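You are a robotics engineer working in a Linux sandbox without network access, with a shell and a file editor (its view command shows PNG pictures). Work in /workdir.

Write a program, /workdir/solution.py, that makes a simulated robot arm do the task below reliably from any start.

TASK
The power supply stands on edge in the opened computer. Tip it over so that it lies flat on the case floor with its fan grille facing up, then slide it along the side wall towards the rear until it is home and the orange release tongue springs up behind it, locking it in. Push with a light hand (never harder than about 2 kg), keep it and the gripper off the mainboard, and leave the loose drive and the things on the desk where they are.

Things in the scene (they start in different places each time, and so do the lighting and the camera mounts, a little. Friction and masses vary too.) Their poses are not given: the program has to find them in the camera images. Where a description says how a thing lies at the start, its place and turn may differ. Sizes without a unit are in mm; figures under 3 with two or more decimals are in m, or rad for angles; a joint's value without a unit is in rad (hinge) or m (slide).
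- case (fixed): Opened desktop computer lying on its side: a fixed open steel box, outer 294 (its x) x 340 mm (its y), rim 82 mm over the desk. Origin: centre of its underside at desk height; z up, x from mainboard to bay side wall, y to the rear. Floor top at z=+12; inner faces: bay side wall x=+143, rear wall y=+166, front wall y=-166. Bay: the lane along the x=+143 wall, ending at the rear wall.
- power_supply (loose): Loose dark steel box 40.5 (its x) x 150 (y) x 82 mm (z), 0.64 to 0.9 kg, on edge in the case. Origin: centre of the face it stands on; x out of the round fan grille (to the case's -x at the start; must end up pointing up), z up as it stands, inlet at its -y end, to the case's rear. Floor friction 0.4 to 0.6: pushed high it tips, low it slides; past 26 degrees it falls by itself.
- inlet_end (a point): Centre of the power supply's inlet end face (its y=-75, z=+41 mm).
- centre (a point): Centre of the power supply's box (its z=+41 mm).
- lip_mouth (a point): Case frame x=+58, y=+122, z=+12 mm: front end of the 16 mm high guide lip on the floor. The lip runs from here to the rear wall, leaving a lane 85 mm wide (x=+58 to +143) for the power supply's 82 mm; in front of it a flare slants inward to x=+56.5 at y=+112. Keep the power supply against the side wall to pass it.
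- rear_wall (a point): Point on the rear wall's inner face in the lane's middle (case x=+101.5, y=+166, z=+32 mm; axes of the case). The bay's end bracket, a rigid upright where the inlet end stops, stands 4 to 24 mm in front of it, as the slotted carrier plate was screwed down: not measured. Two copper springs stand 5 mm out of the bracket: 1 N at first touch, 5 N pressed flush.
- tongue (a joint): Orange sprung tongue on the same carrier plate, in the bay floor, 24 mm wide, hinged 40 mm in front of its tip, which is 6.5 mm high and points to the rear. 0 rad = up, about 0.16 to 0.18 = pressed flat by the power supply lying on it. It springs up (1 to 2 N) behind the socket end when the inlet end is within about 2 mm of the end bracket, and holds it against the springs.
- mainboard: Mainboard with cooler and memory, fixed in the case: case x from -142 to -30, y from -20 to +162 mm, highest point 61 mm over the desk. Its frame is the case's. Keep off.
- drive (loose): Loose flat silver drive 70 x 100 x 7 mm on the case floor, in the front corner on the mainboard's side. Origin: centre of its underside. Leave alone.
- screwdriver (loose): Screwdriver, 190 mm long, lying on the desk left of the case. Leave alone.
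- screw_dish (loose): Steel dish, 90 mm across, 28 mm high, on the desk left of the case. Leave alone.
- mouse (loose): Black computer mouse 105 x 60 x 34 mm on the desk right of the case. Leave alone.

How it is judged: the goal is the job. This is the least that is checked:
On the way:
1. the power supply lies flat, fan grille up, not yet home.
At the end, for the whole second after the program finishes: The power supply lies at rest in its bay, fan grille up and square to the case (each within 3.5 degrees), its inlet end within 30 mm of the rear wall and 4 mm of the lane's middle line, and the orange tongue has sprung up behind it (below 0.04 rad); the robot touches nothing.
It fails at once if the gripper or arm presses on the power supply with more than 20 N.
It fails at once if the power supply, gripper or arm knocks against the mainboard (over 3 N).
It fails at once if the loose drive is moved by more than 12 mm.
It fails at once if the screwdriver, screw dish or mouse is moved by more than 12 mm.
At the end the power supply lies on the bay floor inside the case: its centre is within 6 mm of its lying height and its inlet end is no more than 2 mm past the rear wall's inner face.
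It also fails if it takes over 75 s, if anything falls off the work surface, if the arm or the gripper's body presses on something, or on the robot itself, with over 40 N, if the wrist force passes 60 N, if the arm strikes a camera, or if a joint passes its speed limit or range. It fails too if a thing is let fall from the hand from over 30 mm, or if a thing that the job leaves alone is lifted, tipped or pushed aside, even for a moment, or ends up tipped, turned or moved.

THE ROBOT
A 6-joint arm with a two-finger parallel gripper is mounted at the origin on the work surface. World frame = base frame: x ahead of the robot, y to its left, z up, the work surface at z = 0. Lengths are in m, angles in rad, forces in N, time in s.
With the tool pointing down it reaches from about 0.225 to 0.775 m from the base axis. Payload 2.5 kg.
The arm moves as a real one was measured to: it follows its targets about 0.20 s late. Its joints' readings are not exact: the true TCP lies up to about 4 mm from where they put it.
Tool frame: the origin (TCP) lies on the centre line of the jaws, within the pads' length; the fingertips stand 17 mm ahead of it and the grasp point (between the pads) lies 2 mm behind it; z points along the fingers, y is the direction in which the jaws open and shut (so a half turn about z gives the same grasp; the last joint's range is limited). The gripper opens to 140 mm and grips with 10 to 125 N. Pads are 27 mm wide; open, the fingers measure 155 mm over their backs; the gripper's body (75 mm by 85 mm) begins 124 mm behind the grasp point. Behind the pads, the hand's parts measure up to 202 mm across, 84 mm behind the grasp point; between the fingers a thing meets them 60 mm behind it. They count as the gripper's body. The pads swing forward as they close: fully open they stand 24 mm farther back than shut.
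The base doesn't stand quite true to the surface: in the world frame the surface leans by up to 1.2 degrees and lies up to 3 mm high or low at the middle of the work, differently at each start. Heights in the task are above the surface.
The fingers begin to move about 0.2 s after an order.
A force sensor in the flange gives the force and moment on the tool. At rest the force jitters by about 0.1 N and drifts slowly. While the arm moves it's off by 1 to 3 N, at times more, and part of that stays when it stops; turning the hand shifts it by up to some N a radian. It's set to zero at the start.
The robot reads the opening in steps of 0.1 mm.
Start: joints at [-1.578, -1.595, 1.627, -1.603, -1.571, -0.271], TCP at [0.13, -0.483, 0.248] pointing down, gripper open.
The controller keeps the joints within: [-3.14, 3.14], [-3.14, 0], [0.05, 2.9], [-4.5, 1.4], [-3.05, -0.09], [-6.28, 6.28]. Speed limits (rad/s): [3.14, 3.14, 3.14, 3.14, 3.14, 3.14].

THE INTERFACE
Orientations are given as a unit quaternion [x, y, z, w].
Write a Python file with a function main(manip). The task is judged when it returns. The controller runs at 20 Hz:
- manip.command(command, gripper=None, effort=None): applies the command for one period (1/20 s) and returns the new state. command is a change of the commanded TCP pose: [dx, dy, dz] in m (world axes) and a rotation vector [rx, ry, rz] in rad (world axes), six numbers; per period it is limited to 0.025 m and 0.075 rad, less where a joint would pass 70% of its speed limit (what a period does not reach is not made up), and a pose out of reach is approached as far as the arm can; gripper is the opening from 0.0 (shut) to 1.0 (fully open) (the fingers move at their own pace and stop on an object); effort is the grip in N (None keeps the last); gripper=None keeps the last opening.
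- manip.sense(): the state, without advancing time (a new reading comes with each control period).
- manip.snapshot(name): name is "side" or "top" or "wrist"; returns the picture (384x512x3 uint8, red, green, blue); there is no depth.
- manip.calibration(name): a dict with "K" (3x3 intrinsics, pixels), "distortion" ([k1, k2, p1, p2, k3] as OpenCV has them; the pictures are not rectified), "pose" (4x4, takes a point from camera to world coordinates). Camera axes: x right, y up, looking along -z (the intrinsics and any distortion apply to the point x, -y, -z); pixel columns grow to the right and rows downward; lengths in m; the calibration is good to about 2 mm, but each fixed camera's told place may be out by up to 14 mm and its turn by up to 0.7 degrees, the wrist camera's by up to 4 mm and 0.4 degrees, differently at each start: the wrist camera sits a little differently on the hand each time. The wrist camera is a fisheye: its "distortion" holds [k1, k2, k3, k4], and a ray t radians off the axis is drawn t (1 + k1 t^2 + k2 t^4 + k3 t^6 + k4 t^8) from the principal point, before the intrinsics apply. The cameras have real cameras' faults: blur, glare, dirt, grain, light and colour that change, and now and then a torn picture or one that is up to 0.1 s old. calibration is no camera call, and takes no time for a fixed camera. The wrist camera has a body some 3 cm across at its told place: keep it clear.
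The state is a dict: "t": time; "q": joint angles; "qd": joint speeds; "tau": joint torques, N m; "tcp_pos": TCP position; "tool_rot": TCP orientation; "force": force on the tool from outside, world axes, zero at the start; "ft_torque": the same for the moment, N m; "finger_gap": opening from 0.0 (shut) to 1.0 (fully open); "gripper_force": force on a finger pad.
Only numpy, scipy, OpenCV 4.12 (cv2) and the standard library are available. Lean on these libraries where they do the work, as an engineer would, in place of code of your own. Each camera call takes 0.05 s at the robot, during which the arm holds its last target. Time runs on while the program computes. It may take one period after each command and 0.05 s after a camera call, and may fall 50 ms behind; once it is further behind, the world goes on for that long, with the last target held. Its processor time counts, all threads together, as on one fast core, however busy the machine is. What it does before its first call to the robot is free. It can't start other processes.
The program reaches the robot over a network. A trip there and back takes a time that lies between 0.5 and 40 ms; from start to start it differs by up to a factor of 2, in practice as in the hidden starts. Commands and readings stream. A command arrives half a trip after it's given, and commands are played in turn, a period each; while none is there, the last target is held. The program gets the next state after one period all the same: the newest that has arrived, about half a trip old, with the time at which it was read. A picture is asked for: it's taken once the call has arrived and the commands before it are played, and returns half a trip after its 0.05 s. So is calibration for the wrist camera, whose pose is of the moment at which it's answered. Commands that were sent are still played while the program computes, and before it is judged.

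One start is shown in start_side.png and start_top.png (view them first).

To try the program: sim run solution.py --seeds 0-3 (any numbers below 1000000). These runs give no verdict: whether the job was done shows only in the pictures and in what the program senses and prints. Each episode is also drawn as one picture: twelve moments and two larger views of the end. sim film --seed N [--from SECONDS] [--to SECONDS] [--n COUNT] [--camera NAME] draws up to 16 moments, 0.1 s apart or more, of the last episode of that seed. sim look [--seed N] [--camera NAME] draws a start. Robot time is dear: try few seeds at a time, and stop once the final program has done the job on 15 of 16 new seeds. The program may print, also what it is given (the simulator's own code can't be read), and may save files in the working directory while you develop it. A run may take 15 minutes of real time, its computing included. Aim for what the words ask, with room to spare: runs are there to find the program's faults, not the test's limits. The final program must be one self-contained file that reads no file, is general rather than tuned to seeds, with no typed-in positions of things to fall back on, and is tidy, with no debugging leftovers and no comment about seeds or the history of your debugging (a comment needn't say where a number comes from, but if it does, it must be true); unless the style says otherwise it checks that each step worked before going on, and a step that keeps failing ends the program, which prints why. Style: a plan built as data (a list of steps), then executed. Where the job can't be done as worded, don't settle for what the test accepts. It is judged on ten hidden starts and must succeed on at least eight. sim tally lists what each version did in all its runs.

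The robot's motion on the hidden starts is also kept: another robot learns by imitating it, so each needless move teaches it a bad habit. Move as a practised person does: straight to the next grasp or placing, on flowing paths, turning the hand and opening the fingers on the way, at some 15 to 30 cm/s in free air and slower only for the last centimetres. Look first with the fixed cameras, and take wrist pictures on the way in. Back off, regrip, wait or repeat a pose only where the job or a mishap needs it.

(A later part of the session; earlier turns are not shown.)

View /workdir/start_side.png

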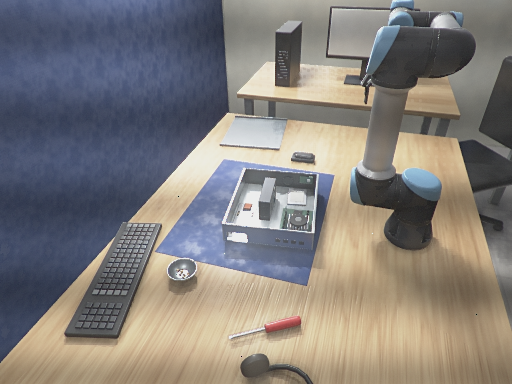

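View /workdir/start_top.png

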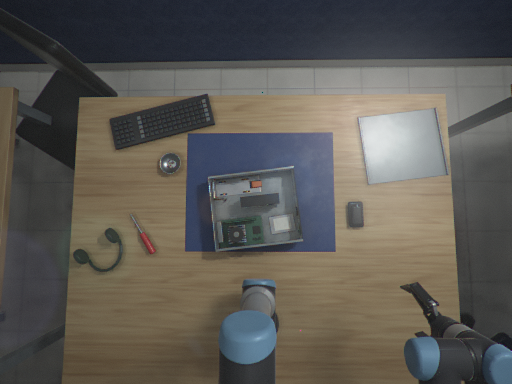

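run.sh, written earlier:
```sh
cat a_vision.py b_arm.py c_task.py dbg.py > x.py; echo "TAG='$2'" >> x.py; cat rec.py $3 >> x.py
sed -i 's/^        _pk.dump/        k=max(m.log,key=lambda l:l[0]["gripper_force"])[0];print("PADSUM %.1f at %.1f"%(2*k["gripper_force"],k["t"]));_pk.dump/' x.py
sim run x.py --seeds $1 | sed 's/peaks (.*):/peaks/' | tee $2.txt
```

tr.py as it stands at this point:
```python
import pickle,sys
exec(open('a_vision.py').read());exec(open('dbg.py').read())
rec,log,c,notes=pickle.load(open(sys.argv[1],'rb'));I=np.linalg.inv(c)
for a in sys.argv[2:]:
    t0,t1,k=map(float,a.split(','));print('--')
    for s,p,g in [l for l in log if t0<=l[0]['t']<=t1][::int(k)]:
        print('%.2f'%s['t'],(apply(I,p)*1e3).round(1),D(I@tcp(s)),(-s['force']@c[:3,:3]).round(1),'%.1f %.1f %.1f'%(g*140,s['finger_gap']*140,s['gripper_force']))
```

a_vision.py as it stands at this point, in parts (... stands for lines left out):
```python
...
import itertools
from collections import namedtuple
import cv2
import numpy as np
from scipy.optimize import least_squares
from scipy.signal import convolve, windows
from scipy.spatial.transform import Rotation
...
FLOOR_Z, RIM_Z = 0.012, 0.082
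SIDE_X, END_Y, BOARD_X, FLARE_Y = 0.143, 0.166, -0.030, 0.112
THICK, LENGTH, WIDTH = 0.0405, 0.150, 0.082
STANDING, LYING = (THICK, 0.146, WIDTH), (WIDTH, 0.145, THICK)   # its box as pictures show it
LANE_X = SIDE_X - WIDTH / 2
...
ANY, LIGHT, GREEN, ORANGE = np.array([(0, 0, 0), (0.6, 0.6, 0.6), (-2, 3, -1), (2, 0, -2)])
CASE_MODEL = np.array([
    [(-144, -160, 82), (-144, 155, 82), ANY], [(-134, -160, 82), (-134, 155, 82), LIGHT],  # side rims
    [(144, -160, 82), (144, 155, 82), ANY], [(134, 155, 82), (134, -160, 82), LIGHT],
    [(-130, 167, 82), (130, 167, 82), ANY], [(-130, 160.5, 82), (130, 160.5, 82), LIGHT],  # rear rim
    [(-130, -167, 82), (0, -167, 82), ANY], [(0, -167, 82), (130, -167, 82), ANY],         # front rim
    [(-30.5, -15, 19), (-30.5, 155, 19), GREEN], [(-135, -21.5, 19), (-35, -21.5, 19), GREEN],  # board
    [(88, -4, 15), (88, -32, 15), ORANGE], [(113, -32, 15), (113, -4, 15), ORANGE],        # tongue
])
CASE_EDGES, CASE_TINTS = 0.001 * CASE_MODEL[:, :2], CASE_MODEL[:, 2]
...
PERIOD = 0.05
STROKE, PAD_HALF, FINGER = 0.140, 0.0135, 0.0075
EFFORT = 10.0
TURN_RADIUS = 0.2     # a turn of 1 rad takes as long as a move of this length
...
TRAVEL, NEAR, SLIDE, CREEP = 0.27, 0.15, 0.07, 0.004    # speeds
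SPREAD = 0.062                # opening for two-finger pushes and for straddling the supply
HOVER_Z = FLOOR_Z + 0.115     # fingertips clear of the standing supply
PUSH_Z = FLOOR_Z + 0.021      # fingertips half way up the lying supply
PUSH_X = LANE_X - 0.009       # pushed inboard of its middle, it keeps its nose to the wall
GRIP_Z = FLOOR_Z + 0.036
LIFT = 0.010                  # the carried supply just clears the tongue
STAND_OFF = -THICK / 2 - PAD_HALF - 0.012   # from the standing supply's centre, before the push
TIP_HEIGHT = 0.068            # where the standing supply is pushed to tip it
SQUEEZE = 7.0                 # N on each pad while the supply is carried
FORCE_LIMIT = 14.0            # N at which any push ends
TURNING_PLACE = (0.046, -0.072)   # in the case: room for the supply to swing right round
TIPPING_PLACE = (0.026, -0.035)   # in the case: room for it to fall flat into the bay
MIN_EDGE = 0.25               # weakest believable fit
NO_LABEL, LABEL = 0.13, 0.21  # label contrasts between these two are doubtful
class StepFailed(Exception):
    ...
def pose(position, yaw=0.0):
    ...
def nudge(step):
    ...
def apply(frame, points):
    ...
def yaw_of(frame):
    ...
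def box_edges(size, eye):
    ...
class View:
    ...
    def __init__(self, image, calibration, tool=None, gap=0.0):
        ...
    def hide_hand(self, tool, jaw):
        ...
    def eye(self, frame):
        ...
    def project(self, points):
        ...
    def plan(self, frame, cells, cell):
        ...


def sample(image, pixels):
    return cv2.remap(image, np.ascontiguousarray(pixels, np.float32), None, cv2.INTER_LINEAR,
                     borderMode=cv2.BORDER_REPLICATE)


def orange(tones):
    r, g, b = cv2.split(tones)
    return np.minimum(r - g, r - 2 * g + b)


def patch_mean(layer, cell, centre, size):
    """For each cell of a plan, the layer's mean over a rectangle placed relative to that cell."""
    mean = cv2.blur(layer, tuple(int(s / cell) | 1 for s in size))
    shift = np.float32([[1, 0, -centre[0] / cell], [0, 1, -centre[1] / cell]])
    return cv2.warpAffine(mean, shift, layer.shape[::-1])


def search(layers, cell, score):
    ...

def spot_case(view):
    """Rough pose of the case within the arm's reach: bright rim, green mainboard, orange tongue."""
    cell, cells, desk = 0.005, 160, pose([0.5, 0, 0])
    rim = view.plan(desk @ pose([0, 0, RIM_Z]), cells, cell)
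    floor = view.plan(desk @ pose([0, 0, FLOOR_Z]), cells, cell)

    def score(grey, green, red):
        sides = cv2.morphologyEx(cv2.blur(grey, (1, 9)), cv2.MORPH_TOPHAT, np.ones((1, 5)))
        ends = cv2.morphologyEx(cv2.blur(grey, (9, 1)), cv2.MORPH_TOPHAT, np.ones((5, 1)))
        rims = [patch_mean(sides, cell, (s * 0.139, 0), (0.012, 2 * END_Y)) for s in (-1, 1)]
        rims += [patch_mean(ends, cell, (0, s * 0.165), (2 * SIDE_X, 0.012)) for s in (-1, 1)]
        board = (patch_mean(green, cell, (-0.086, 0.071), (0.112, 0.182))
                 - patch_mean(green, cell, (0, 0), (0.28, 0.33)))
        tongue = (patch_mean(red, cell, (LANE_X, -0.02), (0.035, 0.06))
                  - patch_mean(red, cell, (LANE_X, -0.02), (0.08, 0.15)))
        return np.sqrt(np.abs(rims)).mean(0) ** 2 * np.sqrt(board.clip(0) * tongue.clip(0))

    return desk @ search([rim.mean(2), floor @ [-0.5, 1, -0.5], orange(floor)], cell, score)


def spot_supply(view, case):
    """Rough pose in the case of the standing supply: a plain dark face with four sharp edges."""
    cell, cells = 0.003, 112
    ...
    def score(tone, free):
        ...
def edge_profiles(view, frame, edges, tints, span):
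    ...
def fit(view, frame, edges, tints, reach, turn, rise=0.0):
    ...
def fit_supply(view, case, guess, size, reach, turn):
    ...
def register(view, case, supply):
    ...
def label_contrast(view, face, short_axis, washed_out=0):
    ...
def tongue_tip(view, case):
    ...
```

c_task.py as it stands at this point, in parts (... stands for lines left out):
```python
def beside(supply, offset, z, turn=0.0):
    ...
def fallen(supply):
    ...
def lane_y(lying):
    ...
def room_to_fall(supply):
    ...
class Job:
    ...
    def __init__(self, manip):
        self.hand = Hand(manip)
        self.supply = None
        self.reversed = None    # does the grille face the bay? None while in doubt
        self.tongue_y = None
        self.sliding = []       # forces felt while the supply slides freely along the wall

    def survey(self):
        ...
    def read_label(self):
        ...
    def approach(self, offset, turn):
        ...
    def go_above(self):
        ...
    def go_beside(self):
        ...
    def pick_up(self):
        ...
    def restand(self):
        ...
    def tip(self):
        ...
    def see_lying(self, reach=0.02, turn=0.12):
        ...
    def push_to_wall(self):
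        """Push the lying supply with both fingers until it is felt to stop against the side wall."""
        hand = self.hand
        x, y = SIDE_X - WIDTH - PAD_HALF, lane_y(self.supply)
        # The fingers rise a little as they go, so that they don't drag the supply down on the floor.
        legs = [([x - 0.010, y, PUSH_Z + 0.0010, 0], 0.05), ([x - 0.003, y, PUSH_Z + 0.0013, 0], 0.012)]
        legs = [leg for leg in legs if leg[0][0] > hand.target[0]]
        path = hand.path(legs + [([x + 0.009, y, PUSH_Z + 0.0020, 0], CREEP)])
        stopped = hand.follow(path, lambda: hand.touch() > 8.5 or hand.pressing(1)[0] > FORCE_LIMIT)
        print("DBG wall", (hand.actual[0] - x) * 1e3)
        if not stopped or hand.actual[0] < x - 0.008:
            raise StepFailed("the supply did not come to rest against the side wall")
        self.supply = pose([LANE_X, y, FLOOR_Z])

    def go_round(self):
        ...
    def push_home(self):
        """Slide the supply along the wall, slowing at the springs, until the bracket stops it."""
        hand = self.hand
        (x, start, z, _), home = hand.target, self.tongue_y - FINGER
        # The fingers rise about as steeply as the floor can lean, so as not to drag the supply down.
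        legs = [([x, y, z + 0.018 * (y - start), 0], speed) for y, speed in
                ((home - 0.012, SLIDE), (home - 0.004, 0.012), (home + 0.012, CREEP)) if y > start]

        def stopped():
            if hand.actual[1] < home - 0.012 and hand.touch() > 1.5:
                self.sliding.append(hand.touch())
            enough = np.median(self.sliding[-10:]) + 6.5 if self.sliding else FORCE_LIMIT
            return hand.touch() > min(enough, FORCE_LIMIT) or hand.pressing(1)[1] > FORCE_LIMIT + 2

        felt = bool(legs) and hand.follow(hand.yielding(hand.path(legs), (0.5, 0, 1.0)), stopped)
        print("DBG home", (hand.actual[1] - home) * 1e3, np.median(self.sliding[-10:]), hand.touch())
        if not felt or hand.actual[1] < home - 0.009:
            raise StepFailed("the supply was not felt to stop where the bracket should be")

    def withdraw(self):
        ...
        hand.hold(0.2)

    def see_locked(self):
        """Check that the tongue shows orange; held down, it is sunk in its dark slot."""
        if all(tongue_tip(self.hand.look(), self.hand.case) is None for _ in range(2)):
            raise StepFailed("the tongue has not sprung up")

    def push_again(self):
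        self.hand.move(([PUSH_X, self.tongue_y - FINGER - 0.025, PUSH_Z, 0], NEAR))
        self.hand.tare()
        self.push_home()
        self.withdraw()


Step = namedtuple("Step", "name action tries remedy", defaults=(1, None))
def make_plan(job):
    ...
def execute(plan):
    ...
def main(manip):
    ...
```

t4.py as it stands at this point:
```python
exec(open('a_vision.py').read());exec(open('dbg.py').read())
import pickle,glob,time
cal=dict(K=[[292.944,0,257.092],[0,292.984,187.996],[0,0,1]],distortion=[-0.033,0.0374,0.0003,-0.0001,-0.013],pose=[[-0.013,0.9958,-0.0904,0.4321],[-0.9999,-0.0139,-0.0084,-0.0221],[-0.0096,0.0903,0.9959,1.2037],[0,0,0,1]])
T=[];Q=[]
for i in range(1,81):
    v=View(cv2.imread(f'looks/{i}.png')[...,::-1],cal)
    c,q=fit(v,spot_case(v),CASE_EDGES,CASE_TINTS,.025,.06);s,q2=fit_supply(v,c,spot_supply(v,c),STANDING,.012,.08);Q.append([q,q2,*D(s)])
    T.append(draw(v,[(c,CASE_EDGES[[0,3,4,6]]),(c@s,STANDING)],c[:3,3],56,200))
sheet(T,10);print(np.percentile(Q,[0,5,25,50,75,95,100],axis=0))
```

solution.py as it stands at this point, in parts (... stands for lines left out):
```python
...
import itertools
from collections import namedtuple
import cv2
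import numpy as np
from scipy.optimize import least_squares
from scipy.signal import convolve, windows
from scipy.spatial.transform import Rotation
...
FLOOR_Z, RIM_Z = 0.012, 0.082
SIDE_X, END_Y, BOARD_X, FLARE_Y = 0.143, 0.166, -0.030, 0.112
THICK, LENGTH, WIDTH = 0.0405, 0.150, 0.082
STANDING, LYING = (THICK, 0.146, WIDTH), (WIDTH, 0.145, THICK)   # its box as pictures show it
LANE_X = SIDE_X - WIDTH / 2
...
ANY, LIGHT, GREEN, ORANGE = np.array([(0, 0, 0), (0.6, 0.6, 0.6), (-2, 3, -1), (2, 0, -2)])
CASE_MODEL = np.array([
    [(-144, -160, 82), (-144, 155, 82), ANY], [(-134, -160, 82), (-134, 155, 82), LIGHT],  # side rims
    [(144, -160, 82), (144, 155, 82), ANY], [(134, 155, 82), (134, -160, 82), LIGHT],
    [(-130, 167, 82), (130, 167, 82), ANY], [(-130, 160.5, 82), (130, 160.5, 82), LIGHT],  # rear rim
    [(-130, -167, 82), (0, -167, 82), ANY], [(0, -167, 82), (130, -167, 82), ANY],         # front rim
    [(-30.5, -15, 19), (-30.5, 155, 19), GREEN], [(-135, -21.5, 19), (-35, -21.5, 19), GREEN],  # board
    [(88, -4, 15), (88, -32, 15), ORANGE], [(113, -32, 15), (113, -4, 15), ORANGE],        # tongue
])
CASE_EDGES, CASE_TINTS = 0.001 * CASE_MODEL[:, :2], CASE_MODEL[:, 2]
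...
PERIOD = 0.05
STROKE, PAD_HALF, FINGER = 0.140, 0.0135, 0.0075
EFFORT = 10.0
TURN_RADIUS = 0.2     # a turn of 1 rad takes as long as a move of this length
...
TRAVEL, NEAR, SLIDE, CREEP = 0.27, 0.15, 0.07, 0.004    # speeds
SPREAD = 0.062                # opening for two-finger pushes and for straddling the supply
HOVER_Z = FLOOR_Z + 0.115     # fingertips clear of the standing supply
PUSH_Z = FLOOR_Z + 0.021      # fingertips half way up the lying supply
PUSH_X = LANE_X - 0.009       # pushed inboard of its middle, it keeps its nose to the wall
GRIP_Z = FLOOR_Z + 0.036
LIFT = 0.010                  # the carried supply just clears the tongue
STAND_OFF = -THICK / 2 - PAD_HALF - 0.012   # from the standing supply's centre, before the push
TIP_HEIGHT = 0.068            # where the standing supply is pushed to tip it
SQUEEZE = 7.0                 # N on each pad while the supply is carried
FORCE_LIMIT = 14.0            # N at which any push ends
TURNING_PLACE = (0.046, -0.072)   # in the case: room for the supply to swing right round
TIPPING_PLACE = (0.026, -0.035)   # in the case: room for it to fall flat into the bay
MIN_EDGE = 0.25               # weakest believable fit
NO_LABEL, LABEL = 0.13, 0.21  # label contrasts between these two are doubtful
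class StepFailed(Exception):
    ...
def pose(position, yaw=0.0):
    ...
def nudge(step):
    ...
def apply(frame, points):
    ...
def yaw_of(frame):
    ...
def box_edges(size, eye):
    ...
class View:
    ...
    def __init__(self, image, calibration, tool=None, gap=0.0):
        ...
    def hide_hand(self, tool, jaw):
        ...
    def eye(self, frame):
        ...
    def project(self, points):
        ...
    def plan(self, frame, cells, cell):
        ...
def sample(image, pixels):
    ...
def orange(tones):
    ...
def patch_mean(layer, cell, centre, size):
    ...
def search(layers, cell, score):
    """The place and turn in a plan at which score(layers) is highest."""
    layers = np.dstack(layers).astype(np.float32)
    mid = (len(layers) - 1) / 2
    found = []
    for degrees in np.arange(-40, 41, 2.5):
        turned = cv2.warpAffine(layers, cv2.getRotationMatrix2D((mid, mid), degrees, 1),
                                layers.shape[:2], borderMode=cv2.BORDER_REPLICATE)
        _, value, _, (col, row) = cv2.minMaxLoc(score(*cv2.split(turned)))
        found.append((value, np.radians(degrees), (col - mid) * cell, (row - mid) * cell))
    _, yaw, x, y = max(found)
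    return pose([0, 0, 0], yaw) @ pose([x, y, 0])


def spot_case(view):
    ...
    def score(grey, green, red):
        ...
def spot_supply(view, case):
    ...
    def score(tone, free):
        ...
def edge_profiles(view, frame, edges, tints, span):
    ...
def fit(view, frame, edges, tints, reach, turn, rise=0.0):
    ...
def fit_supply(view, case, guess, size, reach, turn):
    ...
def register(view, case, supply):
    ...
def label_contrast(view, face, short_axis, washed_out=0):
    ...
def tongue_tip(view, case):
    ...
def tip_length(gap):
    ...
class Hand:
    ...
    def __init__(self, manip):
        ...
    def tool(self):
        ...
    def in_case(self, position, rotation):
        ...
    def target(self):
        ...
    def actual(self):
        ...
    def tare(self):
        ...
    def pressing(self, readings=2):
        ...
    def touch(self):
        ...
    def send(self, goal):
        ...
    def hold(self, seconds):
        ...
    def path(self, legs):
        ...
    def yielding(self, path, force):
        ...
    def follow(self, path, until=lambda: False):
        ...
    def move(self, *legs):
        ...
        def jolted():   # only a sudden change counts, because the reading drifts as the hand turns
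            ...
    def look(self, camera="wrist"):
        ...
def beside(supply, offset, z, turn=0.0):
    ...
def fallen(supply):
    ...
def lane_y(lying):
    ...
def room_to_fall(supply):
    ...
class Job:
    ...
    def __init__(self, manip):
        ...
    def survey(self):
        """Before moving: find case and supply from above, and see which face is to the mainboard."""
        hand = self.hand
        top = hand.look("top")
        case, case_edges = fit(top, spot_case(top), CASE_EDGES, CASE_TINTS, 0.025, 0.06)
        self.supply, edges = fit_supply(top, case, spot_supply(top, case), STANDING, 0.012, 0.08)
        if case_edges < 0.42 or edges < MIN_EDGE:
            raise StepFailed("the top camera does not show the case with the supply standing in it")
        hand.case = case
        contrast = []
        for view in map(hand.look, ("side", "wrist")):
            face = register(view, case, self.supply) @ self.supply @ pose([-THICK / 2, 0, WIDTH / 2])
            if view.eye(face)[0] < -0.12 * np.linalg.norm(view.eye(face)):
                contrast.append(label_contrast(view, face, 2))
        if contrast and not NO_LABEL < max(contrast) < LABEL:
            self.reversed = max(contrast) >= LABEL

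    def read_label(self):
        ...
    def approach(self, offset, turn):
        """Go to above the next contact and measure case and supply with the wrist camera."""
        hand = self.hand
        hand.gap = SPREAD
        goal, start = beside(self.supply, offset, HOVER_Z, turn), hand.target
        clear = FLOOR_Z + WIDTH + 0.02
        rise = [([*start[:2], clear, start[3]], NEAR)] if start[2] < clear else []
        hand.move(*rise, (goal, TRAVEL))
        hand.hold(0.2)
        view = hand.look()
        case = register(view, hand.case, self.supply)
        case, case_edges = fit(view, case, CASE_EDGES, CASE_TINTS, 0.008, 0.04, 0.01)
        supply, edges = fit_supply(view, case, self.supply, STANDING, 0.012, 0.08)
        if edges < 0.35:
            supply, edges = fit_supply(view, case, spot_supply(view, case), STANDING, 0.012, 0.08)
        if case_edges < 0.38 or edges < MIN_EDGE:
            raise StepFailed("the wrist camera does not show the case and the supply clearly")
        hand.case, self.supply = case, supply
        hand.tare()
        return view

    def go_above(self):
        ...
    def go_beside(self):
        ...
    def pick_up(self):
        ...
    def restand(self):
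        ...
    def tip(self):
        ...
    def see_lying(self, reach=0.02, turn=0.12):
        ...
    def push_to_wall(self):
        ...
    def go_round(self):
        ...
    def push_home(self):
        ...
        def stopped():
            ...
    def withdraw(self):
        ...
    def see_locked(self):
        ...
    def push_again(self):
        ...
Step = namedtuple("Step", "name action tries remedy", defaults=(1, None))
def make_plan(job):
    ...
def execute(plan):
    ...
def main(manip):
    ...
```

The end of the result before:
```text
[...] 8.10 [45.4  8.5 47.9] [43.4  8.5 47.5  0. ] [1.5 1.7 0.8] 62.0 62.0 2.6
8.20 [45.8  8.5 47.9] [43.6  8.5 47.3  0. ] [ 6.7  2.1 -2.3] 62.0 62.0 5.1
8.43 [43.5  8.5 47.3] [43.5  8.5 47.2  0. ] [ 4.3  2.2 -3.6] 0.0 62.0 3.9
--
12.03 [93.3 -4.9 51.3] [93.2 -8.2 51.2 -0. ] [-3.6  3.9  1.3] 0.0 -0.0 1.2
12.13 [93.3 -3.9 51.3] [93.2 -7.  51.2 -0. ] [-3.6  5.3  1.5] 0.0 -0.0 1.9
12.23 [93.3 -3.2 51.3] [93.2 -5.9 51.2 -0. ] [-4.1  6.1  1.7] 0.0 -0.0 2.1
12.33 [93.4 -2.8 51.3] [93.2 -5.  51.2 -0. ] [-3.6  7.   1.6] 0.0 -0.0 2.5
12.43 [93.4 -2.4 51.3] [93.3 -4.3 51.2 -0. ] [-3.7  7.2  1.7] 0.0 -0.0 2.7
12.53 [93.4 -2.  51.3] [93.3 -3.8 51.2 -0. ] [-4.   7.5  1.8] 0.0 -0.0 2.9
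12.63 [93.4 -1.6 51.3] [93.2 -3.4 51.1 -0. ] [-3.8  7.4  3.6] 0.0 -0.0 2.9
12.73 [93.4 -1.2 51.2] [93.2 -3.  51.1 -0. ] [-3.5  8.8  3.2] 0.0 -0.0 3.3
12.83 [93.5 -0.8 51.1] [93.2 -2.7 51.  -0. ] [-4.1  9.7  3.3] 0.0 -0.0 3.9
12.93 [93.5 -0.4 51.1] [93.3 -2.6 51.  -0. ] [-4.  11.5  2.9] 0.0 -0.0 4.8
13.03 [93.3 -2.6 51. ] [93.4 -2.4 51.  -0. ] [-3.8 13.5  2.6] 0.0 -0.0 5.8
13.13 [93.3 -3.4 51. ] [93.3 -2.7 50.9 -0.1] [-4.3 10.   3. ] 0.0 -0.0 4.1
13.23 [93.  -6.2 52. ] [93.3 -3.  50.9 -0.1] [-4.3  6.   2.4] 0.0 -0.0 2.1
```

```bash
cd /workdir; cat > prof.py <<'E'
import pickle,sys,glob
exec(open('a_vision.py').read());exec(open('dbg.py').read())
T=[]
for f in sum([sorted(glob.glob(a)) for a in sys.argv[1:]],[]):
    rec,log,c,notes=pickle.load(open(f,'rb'));I=np.linalg.inv(c)
    L=np.array([[apply(I,s['tcp_pos'])[1]*1e3,2*s['gripper_force'],*(-s['force']@c[:3,:3])] for s,p,g in log if g==0 and apply(I,p)[0]>.08])
    L[:,2:]-=L[3:9,2:].mean(0);k=np.flatnonzero(L[:,1]>8.5)[0];k=k+L[k:k+12,1].argmax();L=L[:k+1];y=L[:,0]-L[-1,0]
    z=np.full((260,480,3),255,np.uint8)
    for i in range(13):cv2.line(z,(470-i*38,0),(470-i*38,260),(210,)*3)
    for i in (0,5,10):cv2.line(z,(0,220-i*16),(480,220-i*16),(150,)*3)
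    for j,col in ((1,(0,0,0)),(2,(0,0,255)),(4,(255,0,0))): cv2.polylines(z,[np.c_[470+y*38,220-L[:,j]*16].astype(np.int32)],False,col,2 if j==1 else 1)
    cv2.putText(z,f,(3,20),0,.6,(0,0,255),2)
    r=[r for r in rec if r[0]=='wrist'][-1];v=View(r[1],r[2],tcp(r[5]))
    Y,X=np.meshgrid(np.linspace(.175,-.035,480),np.linspace(.15,.045,240));p=sample(v.image,v.project(apply(c,np.dstack([X,Y,0*X+.0525]))))[...,::-1];p=(np.clip(p/np.percentile(p,97),0,1)*255).astype(np.uint8).copy();p[200,::3]=(0,0,255)
    T.append(np.vstack([z,p]))
sheet(T,4)
E
python3 prof.py 'd/h_*' 'd/c_*' d/e1_96398.pkl d/b_58057.pkl d/b_93783.pkl
```

View /workdir/z.png

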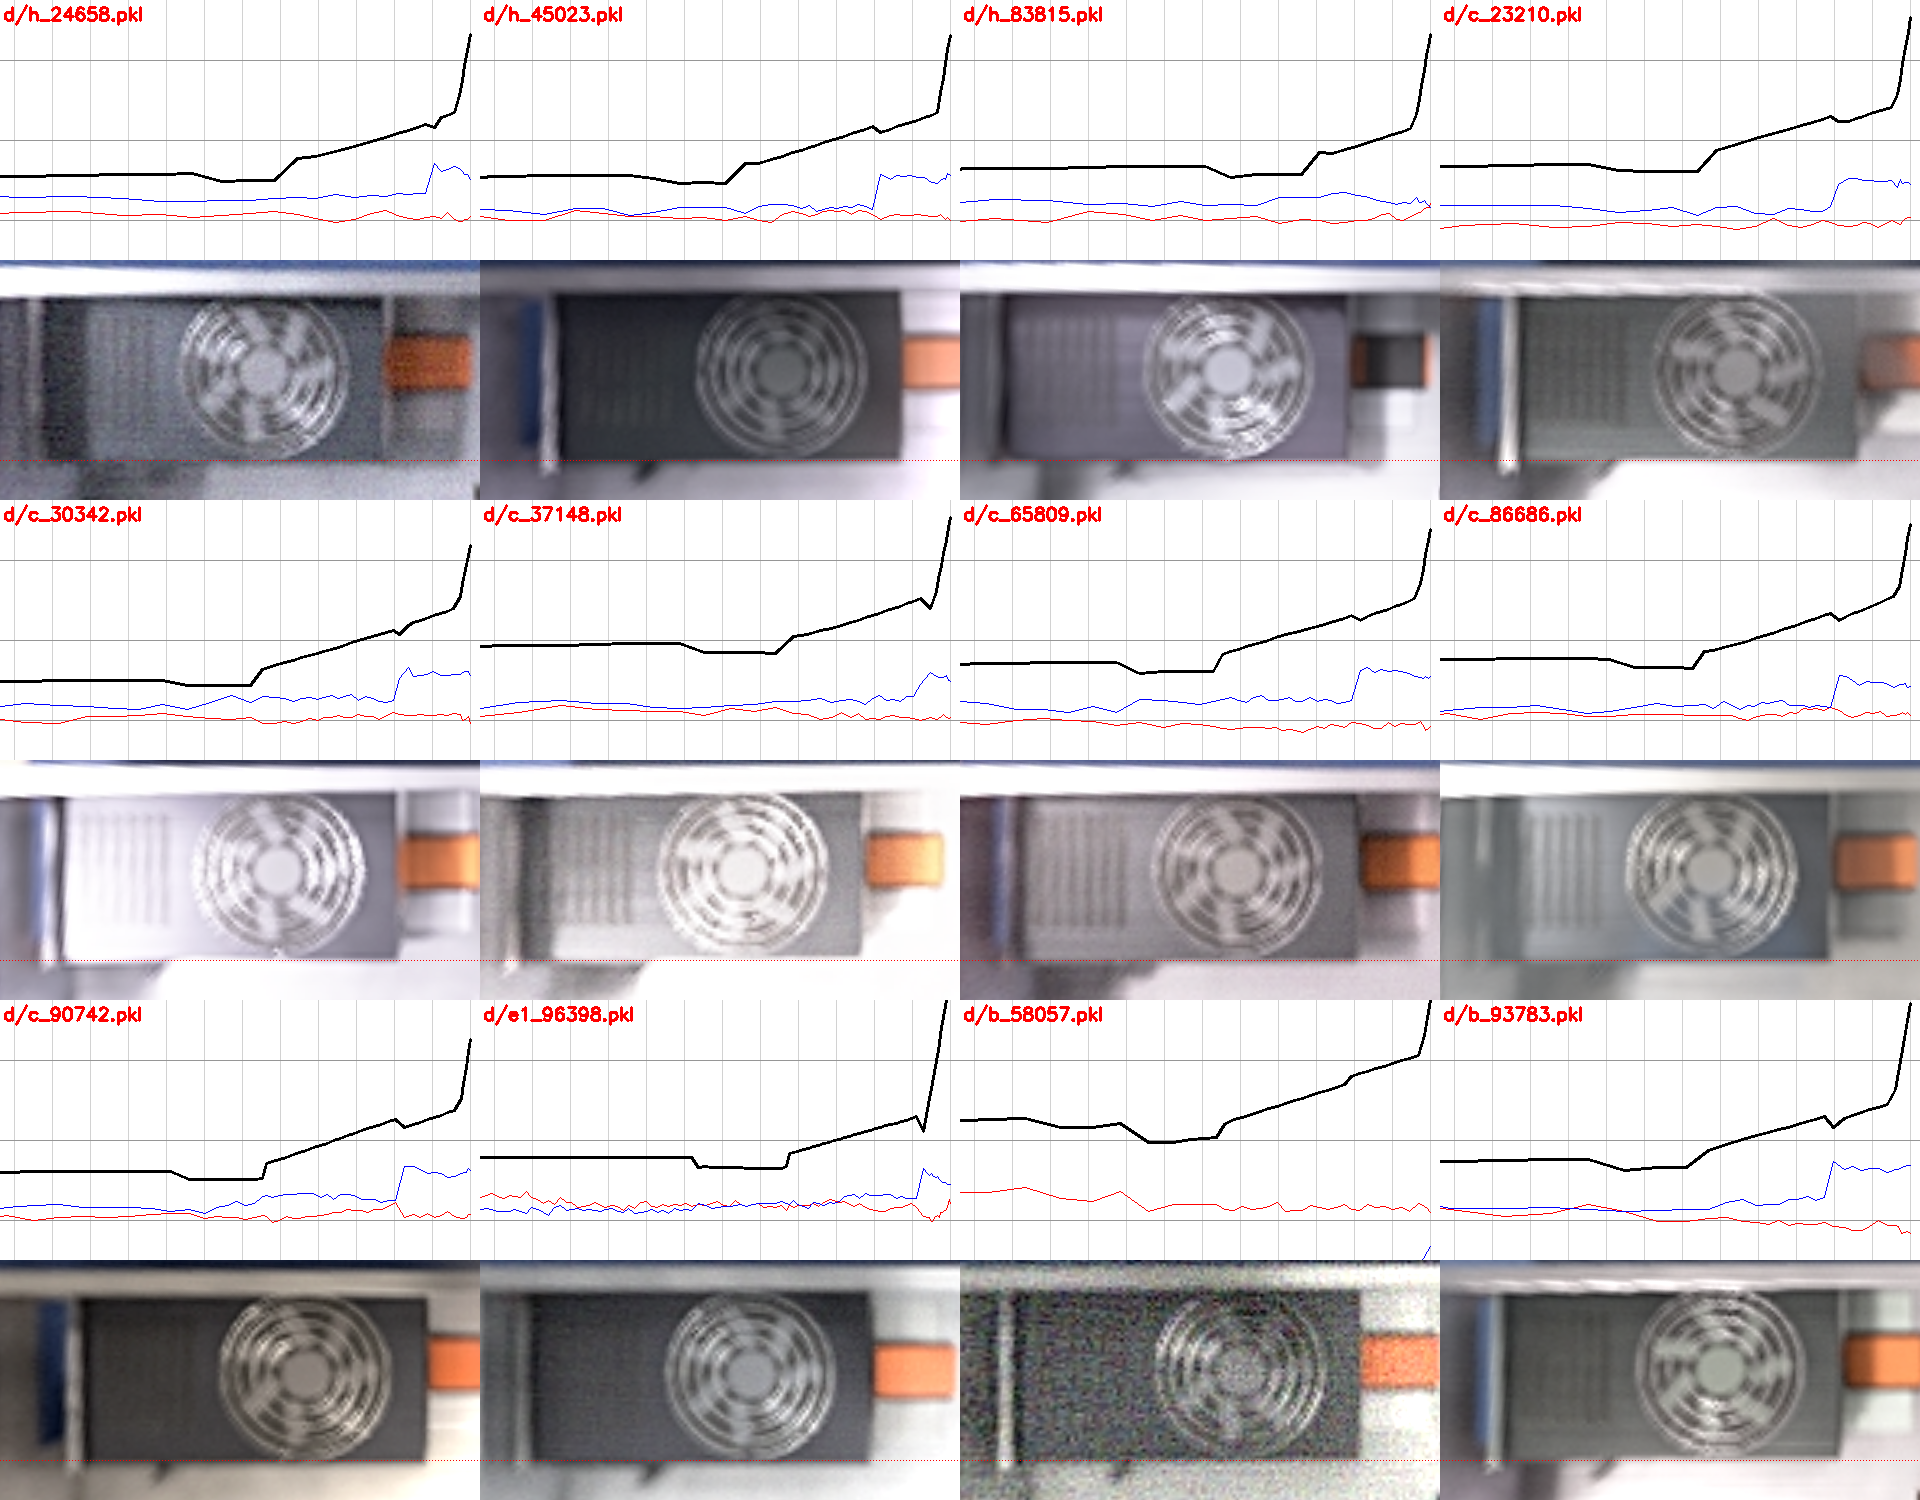

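```bash
cd /workdir; cat > wig.py <<'E'
_mp=make_plan
def make_plan(job):
    def wig():
        h=job.hand;p=h.target.copy()
        def seg(name,d,F,n=24):
            for i in range(n):
                p[:3]+=np.array(d)/1e3/n;p[1]+=np.clip(1.5e-5*(F-h.touch()),-2e-4,1.5e-4);h.send(p)
                if i%12==11:print(name,h.actual[:3]*1e3,round(h.touch(),1),h.pressing(3))
        seg('hold',[0,0,0],11);seg('17',[0,0,0],17);seg('11',[0,0,0],11);seg('down',[0,0,-1],11);seg('up',[0,0,1],11)
        seg('in',[-5,0,0],11,48);seg('out',[5,0,0],11,48);seg('lift',[0,0,5],11,36);seg('lower',[0,0,-5.5],11,36)
    P=_mp(job);return P[:-2]+[Step('w',wig),P[-2],Step('see',job.see_locked)]
E
bash run.sh 1005 w wig.py
python3 - <<'E'
import pickle
exec(open('a_vision.py').read());exec(open('dbg.py').read())
T=[]
for f in ('h_83815','h_24658','c_90742','c_65809'):
    rec,log,c,n=pickle.load(open(f'd/{f}.pkl','rb'));k=[i for i,r in enumerate(rec) if r[0]=='wrist' and r[5]['finger_gap']>.2]
    for i in (k[-3],k[-1]):
        r=rec[i];T.append(draw(View(r[1],r[2],tcp(r[5])),[],apply(c,[.1,.15,.03]),48,480))
sheet(T,4)
E
```

View /workdir/z.png

```text
seed 1005: ran (30.25 s, 0.15 s of it while the program computed)
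  peaks {'wrist_N': 16.28, 'joint_speed': 0.25}
  printed:
    DBG label [ 0.02 -0.1 ]
    DBG [492.6  75.    2.6   3.3] [14.5  4.4 12.   4. ] 0.6302819 0.66764706 0.008500000000000018
    DBG lying [75.6  8.7 12.   4. ] [76.   8.6 12.   1.8] 0.5093522 -0.08077141
    DBG wall -3.910905714462176
    DBG lying [102.    8.6  12.    0. ] [103.1   8.6  12.    0.1] 0.62495756 -0.09341366
    DBG home -3.107768641455743 3.160957852669526 11.333967719692737
    hold [93.36 -2.52 34.38] 5.4 [-0.1   5.25  1.65]
    hold [93.37 -2.26 34.43] 9.2 [0.4  9.09 1.08]
    17 [93.39 -1.95 34.47] 13.6 [ 0.92 13.24  0.72]
    17 [93.4  -1.77 34.51] 16.1 [ 1.11 16.13  0.38]
    11 [93.4  -2.   34.49] 14.0 [ 0.64 14.49  0.43]
    11 [93.39 -2.16 34.46] 11.8 [ 0.42 12.08  0.7 ]
    down [93.4  -2.23 34.18] 11.3 [ 0.67 11.35  0.09]
    down [93.43 -2.23 33.99] 11.0 [ 3.44 11.05 -5.37]
    up [93.42 -2.23 34.04] 11.1 [ 2.65 11.16 -3.73]
    up [93.38 -2.23 34.26] 11.0 [ 0.33 11.13  0.91]
    in [93.03 -2.22 34.66] 10.8 [-3.26 10.77  1.7 ]
    in [91.95 -2.36 34.77] 11.7 [-4.31 11.63  1.61]
    in [90.75 -2.59 34.8 ] 12.2 [-4.52 12.17  1.83]
    in [89.52 -2.87 34.82] 12.5 [-4.83 12.37  1.58]
    out [89.53 -2.98 34.66] 11.8 [-2.55 11.71  1.01]
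    out [90.66 -2.77 34.57] 9.9 [-1.58  9.81  1.16]
    out [91.88 -2.51 34.55] 9.5 [-0.86  9.11  1.28]
    out [93.06 -2.25 34.51] 9.7 [-0.26  9.47  1.31]
    lift [93.36 -2.09 35.44] 10.2 [ 0.43 10.12  2.3 ]
    lift [93.36 -1.98 37.08] 10.3 [ 0.09 10.39  2.55]
    lift [93.36 -1.88 38.74] 10.4 [-0.06 10.33  2.96]
    lower [93.36 -1.88 38.2 ] 11.0 [-0.07 10.77  2.49]
    lower [93.38 -1.97 36.41] 11.6 [ 0.41 11.3   1.81]
    lower [93.39 -2.13 34.63] 12.0 [ 0.41 11.57  0.84]
    see, try 1 of 1: the tongue has not sprung up
    Stopped: could not see.
    PADSUM 16.3 at 15.5
    FILE d/w_83815.pkl
seed 1005 drawn, picture: /workdir/pics/film_55_1005.png
1 run
```

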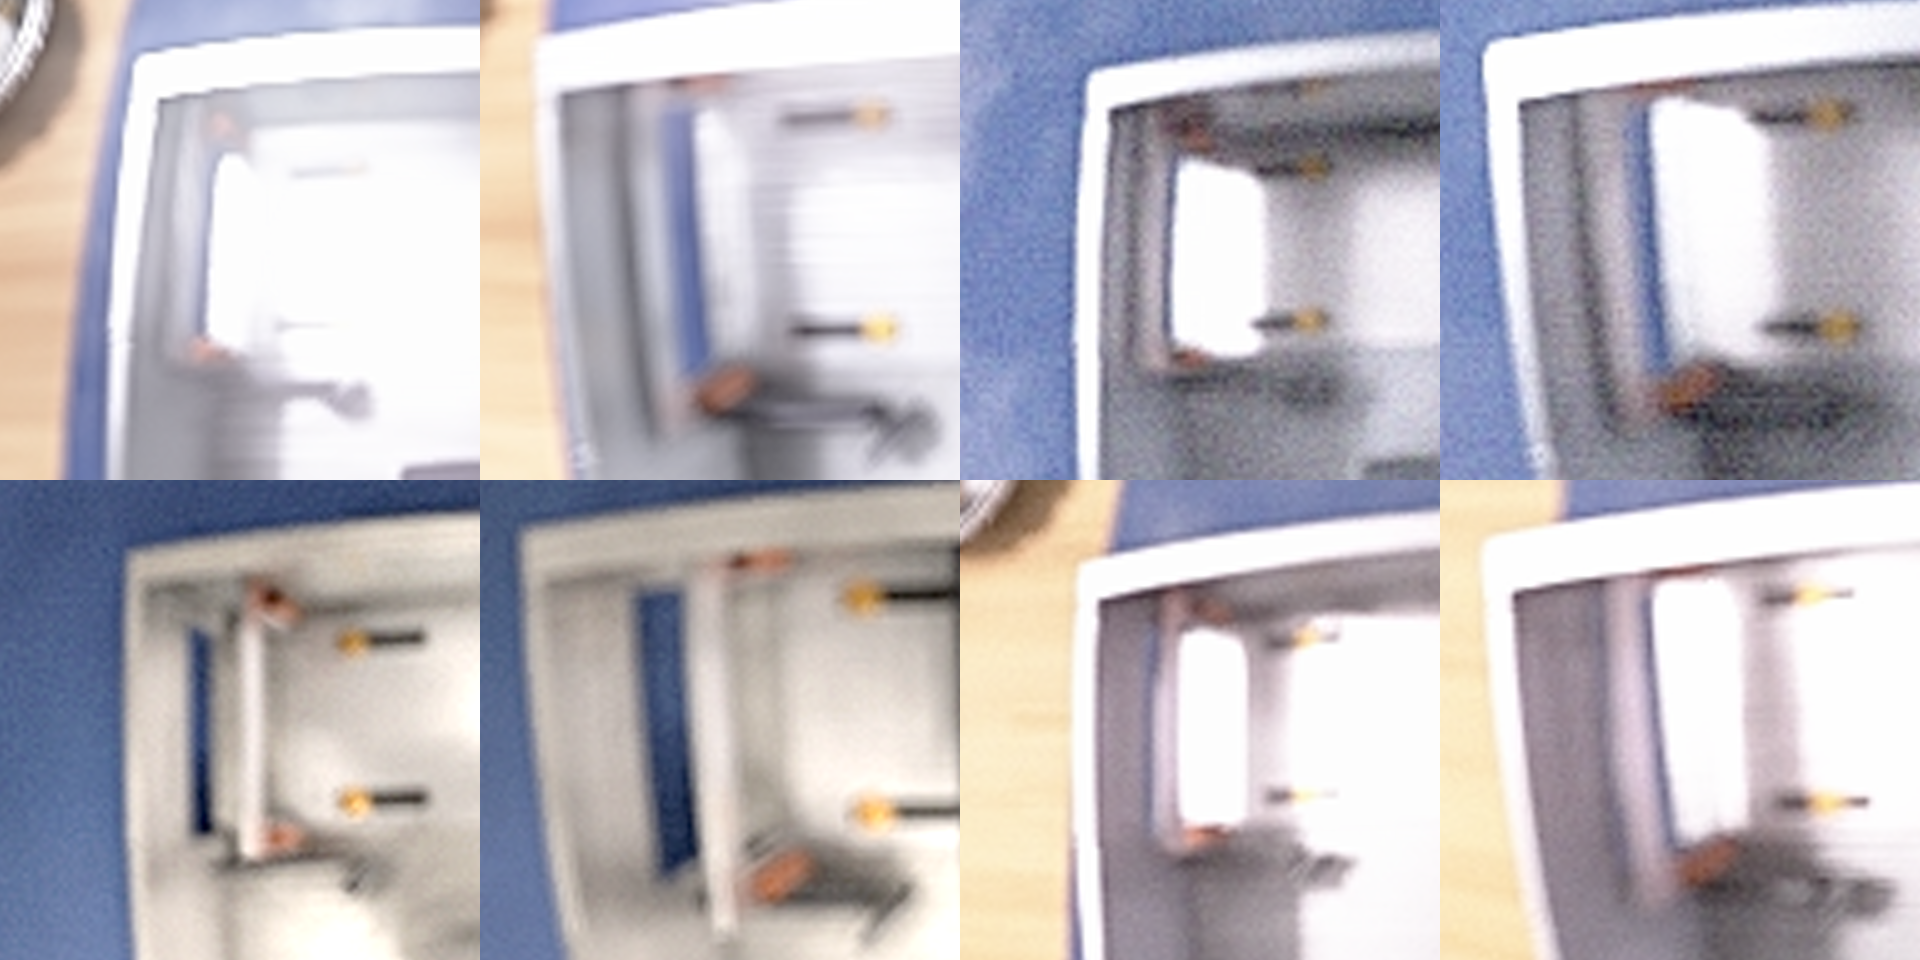

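```bash
cd /workdir; for s in $(seq 81 140); do f=$(sim look --seed $s --camera top | cut -d' ' -f2); cp $f looks/$s.png; done
cp a_vision.py a_old.py
python3 - <<'E'
s=open('a_vision.py').read()
a=s.index("def orange(");b=s.index("def patch_mean")
s=s[:a]+s[b:]
s=s.replace("    return desk @ search([rim.mean(2), floor @ [-0.5, 1, -0.5], orange(floor)], cell, score)","""    r, g, b = cv2.split(floor)
    warm_spots = cv2.morphologyEx(r - b, cv2.MORPH_TOPHAT, np.ones((9, 9)))
    return desk @ search([rim.mean(2), np.minimum(g - r, g - (r + b) / 2), warm_spots], cell, score)""")
s=s.replace("def score(grey, green, red)","def score(grey, green, warm)").replace("patch_mean(red,","patch_mean(warm,")
open('a_vision.py','w').write(s)
s=open('c_task.py').read()
s=s.replace("([x - 0.003, y, PUSH_Z + 0.0013, 0], 0.012)","([x - 0.004, y, PUSH_Z + 0.0013, 0], 0.01)")
s=s.replace('''        stopped = hand.follow(path, lambda: hand.touch() > 8.5 or hand.pressing(1)[0] > FORCE_LIMIT)
''','''
        def stopped():
            enough = 7 if hand.actual[0] > x - 0.008 else 9
            return hand.touch() > enough or hand.pressing(1)[0] > FORCE_LIMIT

        felt = hand.follow(path, stopped)
''').replace("if not stopped or","if not felt or")
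s=s.replace("        self.sliding = []       # forces felt while the supply slides freely along the wall\n","").replace("self.sliding","sliding").replace("if y > start]\n","if y > start]\n        sliding = []\n")
s=s.replace('''    def push_again(self):
''','''    def push_again(self):
        """Press once more; with no free slide to go by, this push goes up to the force limit."""
''').replace('"the tongue has not sprung up"','"the supply met a rigid stop, but the tongue has not sprung up"')
open('c_task.py','w').write(s)
E
cat > t10.py <<'E'
import sys
exec(open(sys.argv[1]).read());exec(open('dbg.py').read())
cal=dict(K=[[292.944,0,257.092],[0,292.984,187.996],[0,0,1]],distortion=[-0.033,0.0374,0.0003,-0.0001,-0.013],pose=[[-0.013,0.9958,-0.0904,0.4321],[-0.9999,-0.0139,-0.0084,-0.0221],[-0.0096,0.0903,0.9959,1.2037],[0,0,0,1]])
def f(v):
    c,q=fit(v,spot_case(v),CASE_EDGES,CASE_TINTS,.025,.06);s,q2=fit_supply(v,c,spot_supply(v,c),STANDING,.012,.08);return np.r_[q,q2,D(c),D(s)]
import pickle
print(f(View(*pickle.load(open('d/h_45023.pkl','rb'))[0][0][1:3])));Q=[]
for i in [*range(1,141),1001]:
    im=cv2.imread(f'looks/{i}.png')[...,::-1];a=f(View(im,cal));b=f(View(np.clip(im*max(1.1,175/im[130:250,190:330].mean()),0,255),cal));Q.append(a)
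    if a[0]<.45 or a[1]<.3 or not 0<a[6]<42: print(i,'raw',a)
    elif abs(a-b).max()>10 or b[0]<.42 or b[1]<.25: print(i,'bright',b,a[2:])
print(np.percentile(Q,[0,2,50,100],axis=0))
E
export OMP_NUM_THREADS=1; python3 t10.py a_old.py > o1.txt & python3 t10.py a_vision.py; wait; echo OLD; grep -c bright o1.txt; grep raw o1.txt; head -1 o1.txt
```

```text
[   0.47    0.36  510.9  -116.5     0.      7.1     6.4   -12.9    12.     -3.3 ]
1001 raw [   0.45    0.35  532.2  -100.2     0.      5.2     4.7   -13.5    12.     -3.1 ]
[[   0.45    0.33  425.4  -185.4     0.    -13.6     4.1   -67.3    12.    -34.4 ]
 [   0.51    0.34  437.84 -172.98    0.    -12.92    5.3   -56.64   12.    -21.94]
 [   0.62    0.44  514.8   -18.8     0.     -0.8    20.1    -5.9    12.     -1.9 ]
 [   0.68    0.59  625.    175.4     0.     11.3    40.9    26.2    12.     19.3 ]]
OLD
39
1001 raw [   0.21    0.22  329.7  -107.3     0.     -2.     10.2    90.4    12.     -9.6 ]
[   0.22    0.22  312.2  -128.      0.     -0.7     6.3    82.     12.     -4.5 ]
```

```bash
cd /workdir; sed -i 's/np.arange(-40, 41, 2.5)/np.arange(-50, 51, 2.5)/' a_vision.py; sed -i 's/case_edges < 0.42/case_edges < MIN_CASE_EDGE/; s/case_edges < 0.38/case_edges < MIN_CASE_EDGE/' c_task.py; sed -i 's/^MIN_EDGE = .*/MIN_EDGE, MIN_CASE_EDGE = 0.25, 0.37   # weakest believable fits of supply and case/' a_vision.py
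for s in $(seq 141 260); do f=$(sim look --seed $s --camera top | cut -d' ' -f2); cp $f looks/$s.png; done
sed -i 's/\[\*range(1,141),1001\]/range(141,261)/' t10.py; OMP_NUM_THREADS=1 python3 t10.py a_vision.py
cat a_vision.py b_arm.py c_task.py | grep -v '"DBG' > solution.py; grep -n "DBG\|seed\| D(" solution.py; sed -n 1,62p solution.py
```

```text
[   0.47    0.36  510.9  -116.5     0.      7.1     6.4   -12.9    12.     -3.3 ]
152 raw [  0.52   0.29 449.7  -72.7    0.     1.5   35.6  -70.3   12.    14.7 ]
258 raw [  0.26   0.16 502.6  378.7    0.   -14.1   -0.6    0.1   12.     3.7 ]
[[   0.26    0.16  411.2  -174.3     0.    -14.1    -0.6   -70.3    12.    -27.4 ]
 [   0.51    0.33  420.15 -160.41    0.    -11.32    6.63  -62.3    12.    -21.7 ]
 [   0.61    0.42  513.85    2.55    0.     -1.2    21.6    -8.95   12.     -0.85]
 [   0.67    0.58  614.4   378.7     0.     11.2    40.2    22.1    12.     32.6 ]]
"""Tip the power supply over in the opened computer and slide it home.

Lengths are in m. Hand poses are (x, y, fingertip height, yaw) in the case's frame, with the tool
pointing down; at yaw 0 the jaws open along the case's y and the wrist camera is on the bay's side.
"""
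import itertools
from collections import namedtuple

import cv2
import numpy as np
from scipy.optimize import least_squares
from scipy.signal import convolve, windows
from scipy.spatial.transform import Rotation

cv2.setNumThreads(1)

# The case and the power supply.
FLOOR_Z, RIM_Z = 0.012, 0.082
SIDE_X, END_Y, BOARD_X, FLARE_Y = 0.143, 0.166, -0.030, 0.112
THICK, LENGTH, WIDTH = 0.0405, 0.150, 0.082
STANDING, LYING = (THICK, 0.146, WIDTH), (WIDTH, 0.145, THICK)   # its box as pictures show it
LANE_X = SIDE_X - WIDTH / 2

# Edges of the case: their two ends in mm, and the colour that grows towards their left, if known.
ANY, LIGHT, GREEN, ORANGE = np.array([(0, 0, 0), (0.6, 0.6, 0.6), (-2, 3, -1), (2, 0, -2)])
CASE_MODEL = np.array([
    [(-144, -160, 82), (-144, 155, 82), ANY], [(-134, -160, 82), (-134, 155, 82), LIGHT],  # side rims
    [(144, -160, 82), (144, 155, 82), ANY], [(134, 155, 82), (134, -160, 82), LIGHT],
    [(-130, 167, 82), (130, 167, 82), ANY], [(-130, 160.5, 82), (130, 160.5, 82), LIGHT],  # rear rim
    [(-130, -167, 82), (0, -167, 82), ANY], [(0, -167, 82), (130, -167, 82), ANY],         # front rim
    [(-30.5, -15, 19), (-30.5, 155, 19), GREEN], [(-135, -21.5, 19), (-35, -21.5, 19), GREEN],  # board
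    [(88, -4, 15), (88, -32, 15), ORANGE], [(113, -32, 15), (113, -4, 15), ORANGE],        # tongue
])
CASE_EDGES, CASE_TINTS = 0.001 * CASE_MODEL[:, :2], CASE_MODEL[:, 2]

# The hand.
PERIOD = 0.05
STROKE, PAD_HALF, FINGER = 0.140, 0.0135, 0.0075
EFFORT = 10.0
TURN_RADIUS = 0.2     # a turn of 1 rad takes as long as a move of this length

# The way of working.
TRAVEL, NEAR, SLIDE, CREEP = 0.27, 0.15, 0.07, 0.004    # speeds
SPREAD = 0.062                # opening for two-finger pushes and for straddling the supply
HOVER_Z = FLOOR_Z + 0.115     # fingertips clear of the standing supply
PUSH_Z = FLOOR_Z + 0.021      # fingertips half way up the lying supply
PUSH_X = LANE_X - 0.009       # pushed inboard of its middle, it keeps its nose to the wall
GRIP_Z = FLOOR_Z + 0.036
LIFT = 0.010                  # the carried supply just clears the tongue
STAND_OFF = -THICK / 2 - PAD_HALF - 0.012   # from the standing supply's centre, before the push
TIP_HEIGHT = 0.068            # where the standing supply is pushed to tip it
SQUEEZE = 7.0                 # N on each pad while the supply is carried
FORCE_LIMIT = 14.0            # N at which any push ends
TURNING_PLACE = (0.046, -0.072)   # in the case: room for the supply to swing right round
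TIPPING_PLACE = (0.026, -0.035)   # in the case: room for it to fall flat into the bay
MIN_EDGE, MIN_CASE_EDGE = 0.25, 0.37   # weakest believable fits of supply and case
NO_LABEL, LABEL = 0.13, 0.21  # label contrasts between these two are doubtful


class StepFailed(Exception):
    """A step did not have the effect that it should have."""
```

View /workdir/looks/258.png

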